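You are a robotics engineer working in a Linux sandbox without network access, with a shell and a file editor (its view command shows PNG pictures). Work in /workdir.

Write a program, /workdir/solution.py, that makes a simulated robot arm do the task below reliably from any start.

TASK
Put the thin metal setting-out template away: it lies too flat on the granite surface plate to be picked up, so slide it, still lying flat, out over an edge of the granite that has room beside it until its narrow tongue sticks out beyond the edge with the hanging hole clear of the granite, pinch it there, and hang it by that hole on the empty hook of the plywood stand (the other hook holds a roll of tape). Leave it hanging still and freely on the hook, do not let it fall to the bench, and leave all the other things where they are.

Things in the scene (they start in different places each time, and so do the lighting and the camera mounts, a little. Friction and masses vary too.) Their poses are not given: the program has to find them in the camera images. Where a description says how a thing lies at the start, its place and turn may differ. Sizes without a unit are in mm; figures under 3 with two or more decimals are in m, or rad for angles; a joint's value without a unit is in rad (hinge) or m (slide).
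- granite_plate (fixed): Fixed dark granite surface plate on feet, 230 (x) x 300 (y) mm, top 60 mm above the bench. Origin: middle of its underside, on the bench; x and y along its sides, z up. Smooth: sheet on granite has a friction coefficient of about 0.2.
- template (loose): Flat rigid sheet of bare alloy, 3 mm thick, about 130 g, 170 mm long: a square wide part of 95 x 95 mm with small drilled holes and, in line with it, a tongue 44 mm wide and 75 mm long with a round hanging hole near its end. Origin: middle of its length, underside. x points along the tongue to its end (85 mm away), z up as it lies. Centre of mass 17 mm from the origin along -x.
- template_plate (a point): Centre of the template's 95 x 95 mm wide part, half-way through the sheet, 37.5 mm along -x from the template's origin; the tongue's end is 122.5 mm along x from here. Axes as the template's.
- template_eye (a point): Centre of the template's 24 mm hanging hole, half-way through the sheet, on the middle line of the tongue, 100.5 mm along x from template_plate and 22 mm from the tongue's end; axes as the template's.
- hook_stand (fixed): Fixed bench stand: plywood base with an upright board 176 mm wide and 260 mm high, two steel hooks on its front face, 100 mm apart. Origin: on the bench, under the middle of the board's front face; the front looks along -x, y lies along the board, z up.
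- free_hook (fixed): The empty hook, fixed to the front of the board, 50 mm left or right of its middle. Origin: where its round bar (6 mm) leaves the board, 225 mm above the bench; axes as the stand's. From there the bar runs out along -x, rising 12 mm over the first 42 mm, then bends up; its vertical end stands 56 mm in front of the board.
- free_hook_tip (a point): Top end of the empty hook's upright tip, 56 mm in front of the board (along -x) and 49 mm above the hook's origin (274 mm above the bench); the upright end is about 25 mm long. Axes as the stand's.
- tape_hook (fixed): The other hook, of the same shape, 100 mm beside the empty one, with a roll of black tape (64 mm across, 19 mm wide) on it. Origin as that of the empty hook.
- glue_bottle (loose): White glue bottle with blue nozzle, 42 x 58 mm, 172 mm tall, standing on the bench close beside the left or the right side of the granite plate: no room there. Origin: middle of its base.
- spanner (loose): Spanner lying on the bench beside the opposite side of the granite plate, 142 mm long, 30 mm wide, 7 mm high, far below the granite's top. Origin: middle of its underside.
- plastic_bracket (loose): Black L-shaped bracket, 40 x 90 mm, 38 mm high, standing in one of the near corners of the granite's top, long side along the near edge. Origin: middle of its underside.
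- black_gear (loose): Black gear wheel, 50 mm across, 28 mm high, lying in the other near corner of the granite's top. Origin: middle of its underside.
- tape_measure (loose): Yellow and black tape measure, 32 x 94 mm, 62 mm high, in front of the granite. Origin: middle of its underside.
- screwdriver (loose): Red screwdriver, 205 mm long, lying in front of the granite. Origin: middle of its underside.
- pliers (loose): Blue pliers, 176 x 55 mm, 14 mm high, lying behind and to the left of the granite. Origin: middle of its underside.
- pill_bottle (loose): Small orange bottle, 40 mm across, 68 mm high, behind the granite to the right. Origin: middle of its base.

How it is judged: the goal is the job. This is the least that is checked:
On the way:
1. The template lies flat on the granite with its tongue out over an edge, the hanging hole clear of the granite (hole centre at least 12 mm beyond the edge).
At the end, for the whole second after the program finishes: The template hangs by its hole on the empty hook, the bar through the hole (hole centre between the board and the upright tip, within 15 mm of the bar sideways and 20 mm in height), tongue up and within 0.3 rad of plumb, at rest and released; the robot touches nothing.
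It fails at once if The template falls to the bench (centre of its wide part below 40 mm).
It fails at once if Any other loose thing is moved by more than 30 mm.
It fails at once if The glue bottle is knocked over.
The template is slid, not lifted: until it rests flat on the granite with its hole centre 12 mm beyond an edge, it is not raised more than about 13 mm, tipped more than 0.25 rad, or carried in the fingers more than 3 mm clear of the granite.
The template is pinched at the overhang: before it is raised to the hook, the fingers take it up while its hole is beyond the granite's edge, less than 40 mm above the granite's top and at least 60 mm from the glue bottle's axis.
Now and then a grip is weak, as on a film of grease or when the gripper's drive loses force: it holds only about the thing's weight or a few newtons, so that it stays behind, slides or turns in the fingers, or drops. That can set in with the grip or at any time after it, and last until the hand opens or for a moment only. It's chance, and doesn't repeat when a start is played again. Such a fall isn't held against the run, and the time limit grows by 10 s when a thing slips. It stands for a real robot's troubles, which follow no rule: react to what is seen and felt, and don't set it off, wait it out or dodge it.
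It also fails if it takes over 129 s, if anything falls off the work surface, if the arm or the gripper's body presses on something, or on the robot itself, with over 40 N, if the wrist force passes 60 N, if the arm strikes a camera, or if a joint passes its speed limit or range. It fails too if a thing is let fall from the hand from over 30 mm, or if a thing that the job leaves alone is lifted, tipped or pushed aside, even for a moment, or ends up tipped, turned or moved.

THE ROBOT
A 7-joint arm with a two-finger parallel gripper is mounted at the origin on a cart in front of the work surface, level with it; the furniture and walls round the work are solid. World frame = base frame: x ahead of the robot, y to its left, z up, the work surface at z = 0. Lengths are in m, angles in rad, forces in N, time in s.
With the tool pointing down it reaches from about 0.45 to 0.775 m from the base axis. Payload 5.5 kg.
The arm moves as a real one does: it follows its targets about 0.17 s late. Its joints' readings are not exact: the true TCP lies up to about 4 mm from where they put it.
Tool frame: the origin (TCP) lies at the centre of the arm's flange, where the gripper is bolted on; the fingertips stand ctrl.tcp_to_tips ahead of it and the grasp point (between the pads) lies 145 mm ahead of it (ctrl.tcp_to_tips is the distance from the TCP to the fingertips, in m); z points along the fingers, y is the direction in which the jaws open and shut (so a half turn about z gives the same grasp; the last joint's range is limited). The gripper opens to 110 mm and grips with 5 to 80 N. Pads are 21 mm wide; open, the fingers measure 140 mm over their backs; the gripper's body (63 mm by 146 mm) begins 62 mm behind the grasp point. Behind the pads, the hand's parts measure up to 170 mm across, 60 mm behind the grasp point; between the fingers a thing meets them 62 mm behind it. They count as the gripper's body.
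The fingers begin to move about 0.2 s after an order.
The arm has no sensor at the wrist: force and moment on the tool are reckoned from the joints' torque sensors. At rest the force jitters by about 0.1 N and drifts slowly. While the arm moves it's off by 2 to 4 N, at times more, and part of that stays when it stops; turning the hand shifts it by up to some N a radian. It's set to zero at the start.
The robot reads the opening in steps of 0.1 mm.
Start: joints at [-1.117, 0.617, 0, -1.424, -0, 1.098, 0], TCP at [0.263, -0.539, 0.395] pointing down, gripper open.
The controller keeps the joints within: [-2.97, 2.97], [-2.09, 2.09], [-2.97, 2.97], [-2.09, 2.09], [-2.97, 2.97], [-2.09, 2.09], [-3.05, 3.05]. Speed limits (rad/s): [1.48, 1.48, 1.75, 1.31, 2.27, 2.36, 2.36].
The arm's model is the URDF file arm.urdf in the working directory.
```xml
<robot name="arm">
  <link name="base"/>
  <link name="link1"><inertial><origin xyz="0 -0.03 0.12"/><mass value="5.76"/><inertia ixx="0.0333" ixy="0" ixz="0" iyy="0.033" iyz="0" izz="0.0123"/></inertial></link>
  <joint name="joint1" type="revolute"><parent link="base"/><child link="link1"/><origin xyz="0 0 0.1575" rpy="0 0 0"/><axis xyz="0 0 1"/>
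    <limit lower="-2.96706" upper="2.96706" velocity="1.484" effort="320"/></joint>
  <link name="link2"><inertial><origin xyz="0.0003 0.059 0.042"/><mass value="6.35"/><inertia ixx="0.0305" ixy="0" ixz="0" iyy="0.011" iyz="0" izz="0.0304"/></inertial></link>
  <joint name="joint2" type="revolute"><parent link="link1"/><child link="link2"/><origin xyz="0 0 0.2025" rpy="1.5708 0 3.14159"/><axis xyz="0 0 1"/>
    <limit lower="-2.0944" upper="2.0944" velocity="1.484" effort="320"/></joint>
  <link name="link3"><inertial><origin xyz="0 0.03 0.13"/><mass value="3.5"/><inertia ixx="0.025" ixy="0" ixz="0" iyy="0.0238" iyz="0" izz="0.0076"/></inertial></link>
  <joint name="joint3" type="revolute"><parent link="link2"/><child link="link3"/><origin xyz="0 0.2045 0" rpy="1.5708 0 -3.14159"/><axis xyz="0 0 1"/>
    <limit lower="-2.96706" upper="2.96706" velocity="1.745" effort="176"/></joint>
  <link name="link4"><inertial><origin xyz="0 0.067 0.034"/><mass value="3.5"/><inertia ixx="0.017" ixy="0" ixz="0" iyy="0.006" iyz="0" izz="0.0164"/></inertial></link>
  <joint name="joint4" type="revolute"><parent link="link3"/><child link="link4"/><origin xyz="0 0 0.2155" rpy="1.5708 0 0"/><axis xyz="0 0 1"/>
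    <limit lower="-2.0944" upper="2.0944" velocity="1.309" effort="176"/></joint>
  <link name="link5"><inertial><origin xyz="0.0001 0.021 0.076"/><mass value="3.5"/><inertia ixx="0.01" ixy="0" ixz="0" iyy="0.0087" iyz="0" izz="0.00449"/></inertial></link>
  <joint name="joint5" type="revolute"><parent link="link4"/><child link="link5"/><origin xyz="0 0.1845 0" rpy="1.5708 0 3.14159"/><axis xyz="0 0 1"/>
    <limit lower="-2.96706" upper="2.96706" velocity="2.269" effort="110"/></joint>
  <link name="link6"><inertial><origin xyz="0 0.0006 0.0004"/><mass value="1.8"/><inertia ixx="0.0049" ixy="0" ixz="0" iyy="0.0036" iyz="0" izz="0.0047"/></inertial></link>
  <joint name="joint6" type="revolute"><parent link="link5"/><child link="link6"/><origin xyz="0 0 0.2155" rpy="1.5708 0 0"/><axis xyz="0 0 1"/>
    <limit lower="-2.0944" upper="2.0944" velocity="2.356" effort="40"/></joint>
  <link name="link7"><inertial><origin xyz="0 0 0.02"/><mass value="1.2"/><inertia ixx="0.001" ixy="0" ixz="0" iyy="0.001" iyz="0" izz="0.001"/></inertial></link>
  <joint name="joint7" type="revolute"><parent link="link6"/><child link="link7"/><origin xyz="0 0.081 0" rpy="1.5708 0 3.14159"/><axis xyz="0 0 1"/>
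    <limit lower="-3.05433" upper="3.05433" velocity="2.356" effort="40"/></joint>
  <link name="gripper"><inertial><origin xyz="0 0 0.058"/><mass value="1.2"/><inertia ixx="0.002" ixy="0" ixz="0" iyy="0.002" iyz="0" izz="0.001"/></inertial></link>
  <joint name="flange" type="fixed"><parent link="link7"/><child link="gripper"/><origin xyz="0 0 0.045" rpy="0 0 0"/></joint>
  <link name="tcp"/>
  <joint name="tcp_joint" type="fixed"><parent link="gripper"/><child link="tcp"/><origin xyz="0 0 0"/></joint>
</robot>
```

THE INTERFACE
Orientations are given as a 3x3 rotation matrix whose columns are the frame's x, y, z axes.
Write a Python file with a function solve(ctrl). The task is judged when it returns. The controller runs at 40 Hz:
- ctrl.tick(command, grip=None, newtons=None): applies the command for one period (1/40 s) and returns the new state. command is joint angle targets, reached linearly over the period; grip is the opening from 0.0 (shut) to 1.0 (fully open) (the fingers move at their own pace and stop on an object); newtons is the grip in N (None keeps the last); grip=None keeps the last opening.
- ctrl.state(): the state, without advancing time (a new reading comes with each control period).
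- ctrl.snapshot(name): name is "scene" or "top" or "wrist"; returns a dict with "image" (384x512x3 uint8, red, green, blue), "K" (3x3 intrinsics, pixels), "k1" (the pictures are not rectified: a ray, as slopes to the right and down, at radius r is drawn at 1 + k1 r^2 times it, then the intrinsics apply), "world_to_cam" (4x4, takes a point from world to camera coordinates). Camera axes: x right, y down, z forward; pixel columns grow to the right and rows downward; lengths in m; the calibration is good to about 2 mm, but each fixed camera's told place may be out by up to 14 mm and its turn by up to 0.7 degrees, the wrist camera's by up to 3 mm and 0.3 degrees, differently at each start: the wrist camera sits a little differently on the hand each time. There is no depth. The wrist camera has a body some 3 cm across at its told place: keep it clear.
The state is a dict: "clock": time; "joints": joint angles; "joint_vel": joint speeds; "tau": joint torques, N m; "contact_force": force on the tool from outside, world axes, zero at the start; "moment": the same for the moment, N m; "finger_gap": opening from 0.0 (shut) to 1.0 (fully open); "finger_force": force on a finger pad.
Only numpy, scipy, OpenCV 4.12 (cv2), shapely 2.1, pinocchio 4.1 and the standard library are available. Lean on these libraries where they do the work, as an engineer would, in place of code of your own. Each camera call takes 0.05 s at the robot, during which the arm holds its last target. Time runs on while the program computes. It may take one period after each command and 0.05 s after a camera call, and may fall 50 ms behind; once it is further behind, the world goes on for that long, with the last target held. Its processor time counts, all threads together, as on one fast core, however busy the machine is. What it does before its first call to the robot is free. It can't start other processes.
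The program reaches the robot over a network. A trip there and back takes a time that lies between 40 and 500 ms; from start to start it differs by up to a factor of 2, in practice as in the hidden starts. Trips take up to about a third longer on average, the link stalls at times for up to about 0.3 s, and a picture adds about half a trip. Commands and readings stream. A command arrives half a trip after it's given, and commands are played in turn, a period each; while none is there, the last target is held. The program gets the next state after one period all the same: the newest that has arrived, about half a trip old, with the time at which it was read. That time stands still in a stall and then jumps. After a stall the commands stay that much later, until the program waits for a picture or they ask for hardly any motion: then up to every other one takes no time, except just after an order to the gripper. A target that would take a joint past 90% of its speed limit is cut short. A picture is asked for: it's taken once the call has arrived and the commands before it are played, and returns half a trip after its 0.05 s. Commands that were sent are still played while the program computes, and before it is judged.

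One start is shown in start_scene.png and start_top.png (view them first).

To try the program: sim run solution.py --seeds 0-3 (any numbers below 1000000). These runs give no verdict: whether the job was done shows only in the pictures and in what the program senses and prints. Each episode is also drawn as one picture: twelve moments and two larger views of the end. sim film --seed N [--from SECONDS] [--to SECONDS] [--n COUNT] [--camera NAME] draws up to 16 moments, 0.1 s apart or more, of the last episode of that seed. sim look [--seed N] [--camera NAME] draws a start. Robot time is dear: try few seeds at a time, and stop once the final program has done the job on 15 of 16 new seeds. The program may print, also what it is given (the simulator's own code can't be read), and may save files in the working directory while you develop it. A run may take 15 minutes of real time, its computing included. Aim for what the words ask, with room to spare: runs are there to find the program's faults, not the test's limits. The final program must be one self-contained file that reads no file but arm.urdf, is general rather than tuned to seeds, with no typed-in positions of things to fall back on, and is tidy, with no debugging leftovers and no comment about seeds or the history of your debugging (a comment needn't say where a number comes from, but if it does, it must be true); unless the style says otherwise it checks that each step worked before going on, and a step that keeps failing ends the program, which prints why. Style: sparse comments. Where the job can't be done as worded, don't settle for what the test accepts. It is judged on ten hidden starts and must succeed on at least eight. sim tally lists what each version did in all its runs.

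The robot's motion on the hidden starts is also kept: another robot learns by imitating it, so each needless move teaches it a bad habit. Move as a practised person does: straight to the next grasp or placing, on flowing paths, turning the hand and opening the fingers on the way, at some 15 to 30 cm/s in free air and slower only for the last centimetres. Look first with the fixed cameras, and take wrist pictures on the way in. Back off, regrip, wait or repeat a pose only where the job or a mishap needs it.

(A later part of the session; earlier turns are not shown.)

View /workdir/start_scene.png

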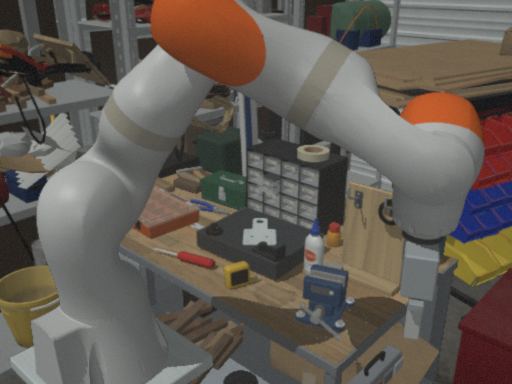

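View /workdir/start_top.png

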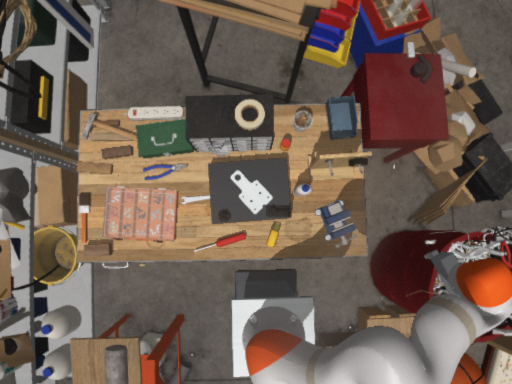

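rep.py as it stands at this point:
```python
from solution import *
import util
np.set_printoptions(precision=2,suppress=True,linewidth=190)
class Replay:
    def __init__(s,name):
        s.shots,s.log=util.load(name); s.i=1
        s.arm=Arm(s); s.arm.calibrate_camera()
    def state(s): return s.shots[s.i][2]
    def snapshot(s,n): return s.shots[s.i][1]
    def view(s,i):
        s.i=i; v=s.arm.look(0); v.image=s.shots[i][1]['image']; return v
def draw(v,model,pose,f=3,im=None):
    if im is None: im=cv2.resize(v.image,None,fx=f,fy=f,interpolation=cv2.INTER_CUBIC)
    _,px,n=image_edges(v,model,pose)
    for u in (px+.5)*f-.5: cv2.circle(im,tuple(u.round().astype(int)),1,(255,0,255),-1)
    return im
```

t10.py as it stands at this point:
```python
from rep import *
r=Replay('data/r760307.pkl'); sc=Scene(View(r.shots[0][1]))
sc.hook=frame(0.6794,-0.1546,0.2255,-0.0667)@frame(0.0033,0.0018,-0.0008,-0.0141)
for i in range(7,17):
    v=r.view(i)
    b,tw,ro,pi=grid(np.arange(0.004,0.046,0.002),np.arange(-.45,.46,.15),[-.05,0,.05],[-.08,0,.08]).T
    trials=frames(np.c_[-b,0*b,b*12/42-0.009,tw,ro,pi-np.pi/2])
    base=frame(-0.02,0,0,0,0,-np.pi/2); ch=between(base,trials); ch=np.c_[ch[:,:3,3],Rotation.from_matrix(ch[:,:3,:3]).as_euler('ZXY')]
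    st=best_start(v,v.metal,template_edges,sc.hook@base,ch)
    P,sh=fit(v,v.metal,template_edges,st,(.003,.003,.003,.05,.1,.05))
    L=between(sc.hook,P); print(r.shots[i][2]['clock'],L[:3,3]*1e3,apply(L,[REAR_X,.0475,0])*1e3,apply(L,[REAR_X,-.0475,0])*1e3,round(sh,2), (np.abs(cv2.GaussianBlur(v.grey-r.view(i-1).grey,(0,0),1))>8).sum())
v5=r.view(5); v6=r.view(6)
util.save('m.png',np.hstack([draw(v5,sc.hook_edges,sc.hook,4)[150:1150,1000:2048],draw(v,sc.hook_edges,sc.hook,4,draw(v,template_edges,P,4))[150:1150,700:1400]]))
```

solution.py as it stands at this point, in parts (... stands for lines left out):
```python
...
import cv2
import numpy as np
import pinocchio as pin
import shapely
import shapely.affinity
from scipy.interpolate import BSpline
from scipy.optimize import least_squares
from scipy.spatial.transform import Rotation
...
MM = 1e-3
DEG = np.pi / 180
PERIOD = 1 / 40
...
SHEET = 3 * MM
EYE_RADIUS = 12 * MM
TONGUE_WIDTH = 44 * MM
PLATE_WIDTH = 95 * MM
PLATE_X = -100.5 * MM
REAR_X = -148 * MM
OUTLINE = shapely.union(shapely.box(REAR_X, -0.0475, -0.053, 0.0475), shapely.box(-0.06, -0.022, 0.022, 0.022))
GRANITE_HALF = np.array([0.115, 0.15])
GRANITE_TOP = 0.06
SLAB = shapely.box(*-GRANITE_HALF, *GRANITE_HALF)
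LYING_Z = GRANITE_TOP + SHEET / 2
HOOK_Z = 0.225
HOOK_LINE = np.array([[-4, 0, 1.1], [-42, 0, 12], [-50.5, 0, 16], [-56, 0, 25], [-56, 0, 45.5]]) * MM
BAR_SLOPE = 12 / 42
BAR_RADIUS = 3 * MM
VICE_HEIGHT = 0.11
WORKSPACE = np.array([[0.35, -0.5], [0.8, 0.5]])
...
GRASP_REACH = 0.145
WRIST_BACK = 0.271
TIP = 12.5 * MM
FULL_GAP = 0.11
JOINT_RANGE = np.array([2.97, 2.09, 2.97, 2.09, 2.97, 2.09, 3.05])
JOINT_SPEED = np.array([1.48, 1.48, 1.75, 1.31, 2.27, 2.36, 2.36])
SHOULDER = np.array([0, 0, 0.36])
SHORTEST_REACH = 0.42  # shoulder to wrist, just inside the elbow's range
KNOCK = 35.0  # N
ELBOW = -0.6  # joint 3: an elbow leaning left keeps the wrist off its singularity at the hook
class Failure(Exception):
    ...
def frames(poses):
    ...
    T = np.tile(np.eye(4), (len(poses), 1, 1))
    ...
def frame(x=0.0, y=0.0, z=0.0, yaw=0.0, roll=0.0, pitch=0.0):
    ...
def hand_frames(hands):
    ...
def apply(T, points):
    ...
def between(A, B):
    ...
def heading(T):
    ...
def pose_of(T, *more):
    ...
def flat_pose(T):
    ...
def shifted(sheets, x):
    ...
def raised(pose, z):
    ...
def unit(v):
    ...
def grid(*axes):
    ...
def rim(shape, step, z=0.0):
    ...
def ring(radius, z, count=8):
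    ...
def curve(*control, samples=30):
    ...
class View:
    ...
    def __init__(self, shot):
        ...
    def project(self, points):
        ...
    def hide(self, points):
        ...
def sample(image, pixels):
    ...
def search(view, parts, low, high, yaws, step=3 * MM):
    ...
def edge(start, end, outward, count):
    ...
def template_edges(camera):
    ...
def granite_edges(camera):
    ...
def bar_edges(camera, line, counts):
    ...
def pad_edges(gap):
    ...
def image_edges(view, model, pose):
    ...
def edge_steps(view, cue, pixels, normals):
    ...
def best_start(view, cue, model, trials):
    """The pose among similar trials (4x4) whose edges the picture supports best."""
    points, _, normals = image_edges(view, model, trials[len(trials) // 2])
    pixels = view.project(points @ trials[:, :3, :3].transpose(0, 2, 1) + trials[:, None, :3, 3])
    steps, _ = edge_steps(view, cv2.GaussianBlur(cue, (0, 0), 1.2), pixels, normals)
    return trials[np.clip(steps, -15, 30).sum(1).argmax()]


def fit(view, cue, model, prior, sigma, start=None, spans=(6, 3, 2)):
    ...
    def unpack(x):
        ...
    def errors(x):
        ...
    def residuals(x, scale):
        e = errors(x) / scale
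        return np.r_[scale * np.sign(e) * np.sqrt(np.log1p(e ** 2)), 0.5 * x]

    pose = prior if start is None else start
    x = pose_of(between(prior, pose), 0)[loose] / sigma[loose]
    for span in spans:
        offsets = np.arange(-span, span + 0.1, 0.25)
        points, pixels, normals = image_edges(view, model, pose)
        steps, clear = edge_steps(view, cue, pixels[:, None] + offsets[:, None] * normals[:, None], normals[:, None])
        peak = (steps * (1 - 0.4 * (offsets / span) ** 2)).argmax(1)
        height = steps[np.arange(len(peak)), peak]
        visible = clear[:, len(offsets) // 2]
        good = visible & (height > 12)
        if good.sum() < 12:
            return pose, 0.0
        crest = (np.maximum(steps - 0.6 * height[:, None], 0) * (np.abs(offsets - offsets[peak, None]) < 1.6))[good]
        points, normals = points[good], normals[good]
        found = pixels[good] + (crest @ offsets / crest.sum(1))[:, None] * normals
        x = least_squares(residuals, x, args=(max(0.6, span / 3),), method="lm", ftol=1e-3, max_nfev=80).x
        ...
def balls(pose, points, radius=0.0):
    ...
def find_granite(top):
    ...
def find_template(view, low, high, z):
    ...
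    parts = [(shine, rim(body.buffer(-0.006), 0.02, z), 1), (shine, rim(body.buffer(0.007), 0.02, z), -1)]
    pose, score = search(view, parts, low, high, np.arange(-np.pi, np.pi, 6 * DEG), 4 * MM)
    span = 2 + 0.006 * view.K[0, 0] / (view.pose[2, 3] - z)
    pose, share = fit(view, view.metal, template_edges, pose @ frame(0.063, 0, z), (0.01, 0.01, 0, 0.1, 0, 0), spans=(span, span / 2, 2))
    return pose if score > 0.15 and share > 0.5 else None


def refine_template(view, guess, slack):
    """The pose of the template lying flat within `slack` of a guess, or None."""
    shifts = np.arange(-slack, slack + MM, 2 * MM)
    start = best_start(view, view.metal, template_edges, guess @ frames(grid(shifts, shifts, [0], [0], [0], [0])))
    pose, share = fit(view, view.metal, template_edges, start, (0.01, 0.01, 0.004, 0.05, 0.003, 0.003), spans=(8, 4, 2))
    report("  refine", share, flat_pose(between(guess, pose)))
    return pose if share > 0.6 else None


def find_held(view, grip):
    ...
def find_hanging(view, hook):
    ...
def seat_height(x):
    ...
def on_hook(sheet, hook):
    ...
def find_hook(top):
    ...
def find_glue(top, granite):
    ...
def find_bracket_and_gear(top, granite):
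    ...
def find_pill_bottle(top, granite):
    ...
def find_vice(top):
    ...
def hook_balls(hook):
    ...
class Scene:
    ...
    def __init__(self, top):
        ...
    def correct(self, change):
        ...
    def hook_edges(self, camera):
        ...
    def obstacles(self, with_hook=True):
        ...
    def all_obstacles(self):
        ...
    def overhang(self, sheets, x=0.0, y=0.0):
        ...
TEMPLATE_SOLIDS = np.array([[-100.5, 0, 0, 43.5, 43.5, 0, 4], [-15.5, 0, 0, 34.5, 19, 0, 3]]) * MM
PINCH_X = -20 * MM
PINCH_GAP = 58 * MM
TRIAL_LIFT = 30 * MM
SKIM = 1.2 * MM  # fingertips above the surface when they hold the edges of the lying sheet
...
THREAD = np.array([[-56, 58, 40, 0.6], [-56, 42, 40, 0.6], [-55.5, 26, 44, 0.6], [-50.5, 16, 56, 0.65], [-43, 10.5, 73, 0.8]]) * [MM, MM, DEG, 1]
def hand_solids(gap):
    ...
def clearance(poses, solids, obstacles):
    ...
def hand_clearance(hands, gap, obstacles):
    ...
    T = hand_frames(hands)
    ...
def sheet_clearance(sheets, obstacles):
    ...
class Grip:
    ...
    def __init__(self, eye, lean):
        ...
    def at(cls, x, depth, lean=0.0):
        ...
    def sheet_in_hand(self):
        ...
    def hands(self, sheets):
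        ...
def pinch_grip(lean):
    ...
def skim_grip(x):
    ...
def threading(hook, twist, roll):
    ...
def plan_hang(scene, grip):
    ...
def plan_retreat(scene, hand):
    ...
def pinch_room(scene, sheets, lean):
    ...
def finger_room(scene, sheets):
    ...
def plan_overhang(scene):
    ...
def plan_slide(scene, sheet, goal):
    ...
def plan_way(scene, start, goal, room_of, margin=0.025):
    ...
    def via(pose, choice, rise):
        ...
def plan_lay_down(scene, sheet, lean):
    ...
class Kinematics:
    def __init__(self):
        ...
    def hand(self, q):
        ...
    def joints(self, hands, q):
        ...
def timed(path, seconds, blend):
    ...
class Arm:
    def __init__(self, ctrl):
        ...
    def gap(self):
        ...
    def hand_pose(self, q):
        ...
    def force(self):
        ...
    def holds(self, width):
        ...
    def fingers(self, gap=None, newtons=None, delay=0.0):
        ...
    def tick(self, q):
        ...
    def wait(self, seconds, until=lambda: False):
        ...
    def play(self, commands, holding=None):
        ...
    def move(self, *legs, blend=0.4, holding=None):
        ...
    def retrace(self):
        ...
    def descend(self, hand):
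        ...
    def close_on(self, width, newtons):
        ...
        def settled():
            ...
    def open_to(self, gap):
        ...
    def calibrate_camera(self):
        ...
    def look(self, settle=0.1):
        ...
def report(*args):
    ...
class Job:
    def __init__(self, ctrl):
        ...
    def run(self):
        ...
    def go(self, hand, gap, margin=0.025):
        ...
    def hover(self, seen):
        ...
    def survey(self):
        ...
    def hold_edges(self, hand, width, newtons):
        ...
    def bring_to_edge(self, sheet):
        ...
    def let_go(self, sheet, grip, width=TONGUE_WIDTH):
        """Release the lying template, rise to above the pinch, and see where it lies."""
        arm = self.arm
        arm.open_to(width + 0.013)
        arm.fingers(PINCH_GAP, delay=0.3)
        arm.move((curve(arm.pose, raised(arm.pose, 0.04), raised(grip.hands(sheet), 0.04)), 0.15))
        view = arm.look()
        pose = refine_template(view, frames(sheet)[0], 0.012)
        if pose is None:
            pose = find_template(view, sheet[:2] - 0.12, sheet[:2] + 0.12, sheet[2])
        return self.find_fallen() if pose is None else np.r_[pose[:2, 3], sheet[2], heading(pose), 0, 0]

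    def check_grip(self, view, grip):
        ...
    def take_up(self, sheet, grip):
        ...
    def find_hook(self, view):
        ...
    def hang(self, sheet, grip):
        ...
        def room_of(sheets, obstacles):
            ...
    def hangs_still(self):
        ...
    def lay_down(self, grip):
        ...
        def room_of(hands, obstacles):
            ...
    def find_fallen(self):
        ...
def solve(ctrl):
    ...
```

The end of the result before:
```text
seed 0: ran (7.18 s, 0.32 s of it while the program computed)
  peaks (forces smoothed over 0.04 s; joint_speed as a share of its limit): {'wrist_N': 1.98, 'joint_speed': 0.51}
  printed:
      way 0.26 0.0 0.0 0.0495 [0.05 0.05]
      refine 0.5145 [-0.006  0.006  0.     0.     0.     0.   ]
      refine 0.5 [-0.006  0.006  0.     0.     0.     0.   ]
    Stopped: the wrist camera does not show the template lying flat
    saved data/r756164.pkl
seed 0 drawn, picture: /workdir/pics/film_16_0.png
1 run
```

```bash
cd /workdir; python - <<'E'
s=open('solution.py').read()
s=s.replace('''x = least_squares(residuals, x, args=(max(0.6, span / 3),), method="lm", ftol=1e-3, max_nfev=80).x''','''x = x + least_squares(lambda dx: residuals(x + dx, max(0.6, span / 3)), 0 * x, method="lm", ftol=1e-3).x''')
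open('solution.py','w').write(s)
E
cat > t12.py <<'E'
from rep import *
import time
for f in ('data/r756164.pkl','data/r760307.pkl'):
    r=Replay(f); top=View(r.shots[0][1]); sc=Scene(top); seen=find_template(top,sc.granite[:2,3]-.1,sc.granite[:2,3]+.1,LYING_Z)
    t=time.process_time(); print(flat_pose(refine_template(r.view(2),seen,.04))*1e3,time.process_time()-t, between(r.arm.mount_told,r.arm.mount)[:3,3]*1e3)
g=pinch_grip(20*DEG)
for i in (4,5,6): find_held(r.view(i),g)
sc.hook=frame(0.6794,-0.1546,0.2255,-0.0667); j=Job.__new__(Job); j.scene=sc; j.arm=r.arm; j.find_hook(r.view(5)); find_hanging(r.view(8),sc.hook); print(on_hook(find_held(r.view(6),g),sc.hook), find_hanging(r.view(5),sc.hook))
print(find_template(r.view(3),[.42,-.22],[.66,.02],.062))
E
python t12.py; cat solution.py touch.py wrap.py > dev.py
```

```text
  refine 1.0 [-0.01  0.    0.    0.01  0.    0.  ]
[635.6  108.32  61.76 223.81   0.     0.  ] 0.18492042099999995 [-0.29  0.19  1.68]
  refine 1.0 [ 0.01 -0.02  0.   -0.    0.    0.  ]
[582.84  96.87  61.9  -33.16   0.     0.  ] 0.23121120500000014 [2.63 0.69 1.46]
  held 0.9318 [-0.21 -0.12 -0.66 -0.06  0.03 -0.27]
  held 0.8182 [-0.19 -0.04 -0.56 -0.12  0.13 -0.26]
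  held 0.8864 [-0.23 -0.02 -0.72 -0.06 -0.05  0.22]
hook 0.7935 [ 0.    0.   -0.   -0.02  0.    0.  ] 19.9583
  hanging 0.9348 [-0.    0.   -0.01] [0.   0.02 1.  ]
  held 0.8864 [-0.23 -0.02 -0.72 -0.06 -0.05  0.22]
  hanging 0.0797 [-0.03 -0.    0.  ] [ 0.15 -0.1   0.98]
True None
None
```

```bash
cd /workdir; python - <<'E'
s=open('solution.py').read()
def rep(a,b):
    global s
    assert s.count(a)==1,(s.count(a),a)
    s=s.replace(a,b)
rep('''    points, _, normals = image_edges(view, model, trials[len(trials) // 2])
''','''    points, _, normals = image_edges(view, model, trials[len(trials) // 2])
    points, normals = (rows[::min(1 + len(trials) // 600, 3)] for rows in (points, normals))
''')
rep('''def refine_template(view, guess, slack):
    """The pose of the template lying flat within `slack` of a guess, or None."""
    shifts = np.arange(-slack, slack + MM, 2 * MM)
    start = best_start(view, view.metal, template_edges, guess @ frames(grid(shifts, shifts, [0], [0], [0], [0])))
''','''def refine_template(view, guess, slack, turn=0.0):
    """The pose of the template lying flat within `slack` and `turn` of a guess, or None."""
    shifts, yaws = np.arange(-slack, slack + MM, 2 * MM), np.arange(-turn, turn + 0.01, 0.05)
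    start = best_start(view, view.metal, template_edges, guess @ frames(grid(shifts, shifts, [0], yaws, [0], [0])))
''')
rep("pose = find_template(view, sheet[:2] - 0.12, sheet[:2] + 0.12, sheet[2])","pose = refine_template(view, frames(sheet)[0], 0.04, 0.4)")
rep("refine_template(view, frames(sheet)[0], 0.012)","refine_template(view, frames(sheet)[0], 0.008)")
open('solution.py','w').write(s)
E
sed -i '$d' t12.py; echo 't=time.process_time(); print(flat_pose(refine_template(r.view(3),frame(.56,-.08,.062,-1.7),.04,.4)),time.process_time()-t)' >> t12.py; python t12.py;  cat solution.py touch.py wrap.py > dev.py; sim run dev.py --seeds 0,2
```

```text
  refine 1.0 [-0.01  0.    0.    0.01  0.    0.  ]
[635.6  108.32  61.76 223.81   0.     0.  ] 0.07852207 [-0.29  0.19  1.68]
  refine 1.0 [ 0.01 -0.02  0.   -0.    0.    0.  ]
[582.84  96.87  61.9  -33.16   0.     0.  ] 0.07184921000000033 [2.63 0.69 1.46]
  held 0.9318 [-0.21 -0.12 -0.66 -0.06  0.03 -0.27]
  held 0.8182 [-0.19 -0.04 -0.56 -0.12  0.13 -0.26]
  held 0.8864 [-0.23 -0.02 -0.72 -0.06 -0.05  0.22]
hook 0.7935 [ 0.    0.   -0.   -0.02  0.    0.  ] 19.9583
  hanging 0.9348 [-0.    0.   -0.01] [0.   0.02 1.  ]
  held 0.8864 [-0.23 -0.02 -0.72 -0.06 -0.05  0.22]
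  hanging 0.1667 [-0.03  0.01  0.  ] [-0.04  0.14  0.99]
True None
  refine 0.8235 [ 0.03 -0.02 -0.   -0.21  0.    0.  ]
[ 0.54 -0.1   0.06 -1.91  0.    0.  ] 1.8520214460000002
seed 0: ran (101.22 s, 0.62 s of it while the program computed)
  peaks (forces smoothed over 0.04 s; joint_speed as a share of its limit): {'wrist_N': 8.37, 'joint_speed': 0.68}
  printed:
      way 0.26 0.0 0.0 0.0498 [0.05 0.05]
      refine 0.9855 [-0.0068  0.0046  0.0002  0.0059  0.      0.    ]
    survey 0.8243 [ 5.559e-01  7.050e-02  2.000e-04 -1.214e-01  0.000e+00  0.000e+00] [ 0.6088 -0.2024  0.2252  0.0642  0.      0.    ] 1 [0.609  0.2574 0.0617 1.4494 0.     0.    ] 0.3491 4.8917
    room [-0.1557] [-0.0223] 4.8917
    TOUCH clearance mm 0.73 6.6
    edges True -0.2473 10.1833
      refine 0.9615 [-0.001  -0.     -0.0006 -0.0084  0.      0.    ]
    room [0.0066] [0.0469] 13.7833
    lifted 0.043 40.0 15.9083
      held 0.9767 [-0.0588 -0.0549 -0.4309 -0.0165  0.244  -0.7974]
      way 0.0 0.0 0.0 0.0262 [0.0262 0.0491]
      held 0.8837 [-0.0586 -0.03   -0.2094 -0.1365  0.2201 -0.3671]
    hook 0.8913 [ 0.004  -0.0012 -0.001  -0.0199  0.      0.    ] 20.0083
    thread 0.0019 0.2094 0.0
      held 0.8696 [ -1.8153  -0.2123 -11.2414  -0.0617  -0.1349  30.8353]
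    seated 0.0434 23.4 [-0.0207  0.0022 -0.0007]
    The template has moved in the fingers; laying it down to take it again.
      way 0.34 2.0 0.0 0.0278 [0.0405 0.0278]
      refine 0.9744 [ 0.006   0.     -0.0006 -0.0009  0.      0.    ]
    room [0.0139] [0.047] 34.2417
    lifted 0.043 39.9999 36.3333
      held 1.0 [-0.1446 -0.0729 -0.4547 -0.0607  0.0377 -0.8469]
      way 0.0 0.0 0.0 0.0275 [0.0275 0.0476]
      held 0.8837 [ 0.0104 -0.1524 -0.0625 -0.1812 -0.0371 -0.1826]
    hook 0.8478 [-0.0002  0.0005  0.0005  0.0007  0.      0.    ] 40.3667
    thread 0.0019 0.2094 0.0
      held 0.8478 [ -2.0056  -0.0773 -11.429   -0.1094  -0.142   30.2469]
    seated 0.0434 43.7417 [-0.0205  0.0024 -0.0008]
    The template has moved in the fingers; laying it down to take it again.
      way 0.34 2.0 0.0 0.0278 [0.0297 0.0278]
      refine 0.9615 [ 0.0032  0.     -0.0006 -0.0013  0.      0.    ]
    room [0.0112] [0.047] 54.3333
    lifted 0.043 39.9997 56.4083
      held 0.9767 [-0.1241 -0.0705 -0.4738 -0.0232  0.1184 -0.8066]
      way 0.0 0.0 0.0 0.0275 [0.0275 0.0476]
      held 0.881 [ 0.0225 -0.1311 -0.0772 -0.2284  0.128  -0.2484]
    hook 0.8478 [ 0.     -0.      0.0001 -0.0008  0.      0.    ] 60.4417
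    thread 0.002 0.2094 0.0
      held 0.8696 [ -2.1375  -0.0831 -11.3545  -0.1907  -0.1257  30.1359]
    seated 0.0434 63.825 [-0.0207  0.0025 -0.0009]
    The template has moved in the fingers; laying it down to take it again.
      way 0.34 2.0 0.0 0.0278 [0.03   0.0278]
      refine 0.9615 [ 0.0047  0.     -0.0007 -0.001   0.      0.    ]
    room [0.0127] [0.047] 74.3833
    lifted 0.0438 2.469 76.5083
    The template did not come up squarely; taking it again.
      refine 0.9487 [ 0.      0.0005 -0.0007  0.0037  0.      0.    ]
    room [0.0126] [0.0475] 79.4583
    lifted 0.043 39.9997 81.6083
      held 1.0 [-0.0834 -0.0606 -0.4592 -0.0063  0.2325 -0.7747]
      way 0.0 0.0 0.0 0.0275 [0.0275 0.0476]
      held 0.9048 [ 0.0305 -0.1208 -0.1017 -0.2667  0.1472 -0.3515]
    hook 0.8478 [-0.      0.      0.      0.0001  0.      0.    ] 85.5833
    thread 0.002 0.2094 0.0
      held 0.8478 [ -2.0679  -0.0904 -11.3408  -0.0479  -0.1093  30.2822]
    seated 0.0434 88.9917 [-0.0206  0.0024 -0.0009]
    The template has moved in the fingers; laying it down to take it again.
      way 0.34 2.0 0.0 0.0278 [0.03   0.0278]
      refine 0.9615 [ 0.0048  0.     -0.0005 -0.0013  0.      0.    ]
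    Stopped: the template keeps slipping
    saved data/r756164.pkl
seed 2: ran (29.93 s, 0.46 s of it while the program computed)
  peaks (forces smoothed over 0.04 s; joint_speed as a share of its limit): {'wrist_N': 5.46, 'joint_speed': 0.69}
  printed:
      way 0.18 0.0 0.0 0.0412 [0.05   0.0412]
      refine 1.0 [-0.0085  0.007   0.0004 -0.0043  0.      0.    ]
    survey 0.9178 [5.269e-01 3.170e-02 4.000e-04 9.100e-02 0.000e+00 0.000e+00] [ 0.6761 -0.3308  0.2254 -0.0434  0.      0.    ] -1 [ 0.5742 -0.1568  0.0619 -1.4798  0.      0.    ] 0.0 4.6917
    room [-0.22] [0.025] 4.6917
    TOUCH clearance mm 1.11 3.8
    edges True -2.1356 10.9083
      refine 0.9733 [-0.0009  0.001   0.0013  0.0038  0.      0.    ]
    room [0.0069] [0.0265] 14.9333
    lifted 0.043 39.9983 17.05
      held 0.7727 [-0.2937 -0.1482  0.35    0.1327 -0.207   3.7808]
      way 0.18 1.0 0.0 0.0233 [0.0233 0.05  ]
      held 0.9091 [-0.0303  0.061  -0.0517 -0.2393  0.3261 -0.8067]
    hook 0.5217 [0.0017 0.0026 0.0013 0.0061 0.     0.    ] 21.0833
    thread 0.0152 0.0698 0.0
      held 0.8889 [ -1.0209  -0.1218   3.0936  -0.1789  -0.0705 -11.5862]
    seated 0.0436 24.5833 [-0.0313 -0.0003 -0.0007]
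      hanging 0.96 [-0.006  -0.0001 -0.0089] [-0.0053 -0.0069  1.    ]
      still 0.0 26.8833
      hanging 0.9515 [-0.0059 -0.0001 -0.0089] [-0.0056 -0.0067  1.    ]
      still 0.0003 27.55
      hanging 0.9515 [-0.0059 -0.0001 -0.0089] [-0.0059 -0.0068  1.    ]
      still 0.0003 28.3583
    The template hangs still on the empty hook.
    saved data/r810708.pkl
seed 0 drawn, picture: /workdir/pics/film_18_0.png
seed 2 drawn, picture: /workdir/pics/film_18_2.png
2 run
```

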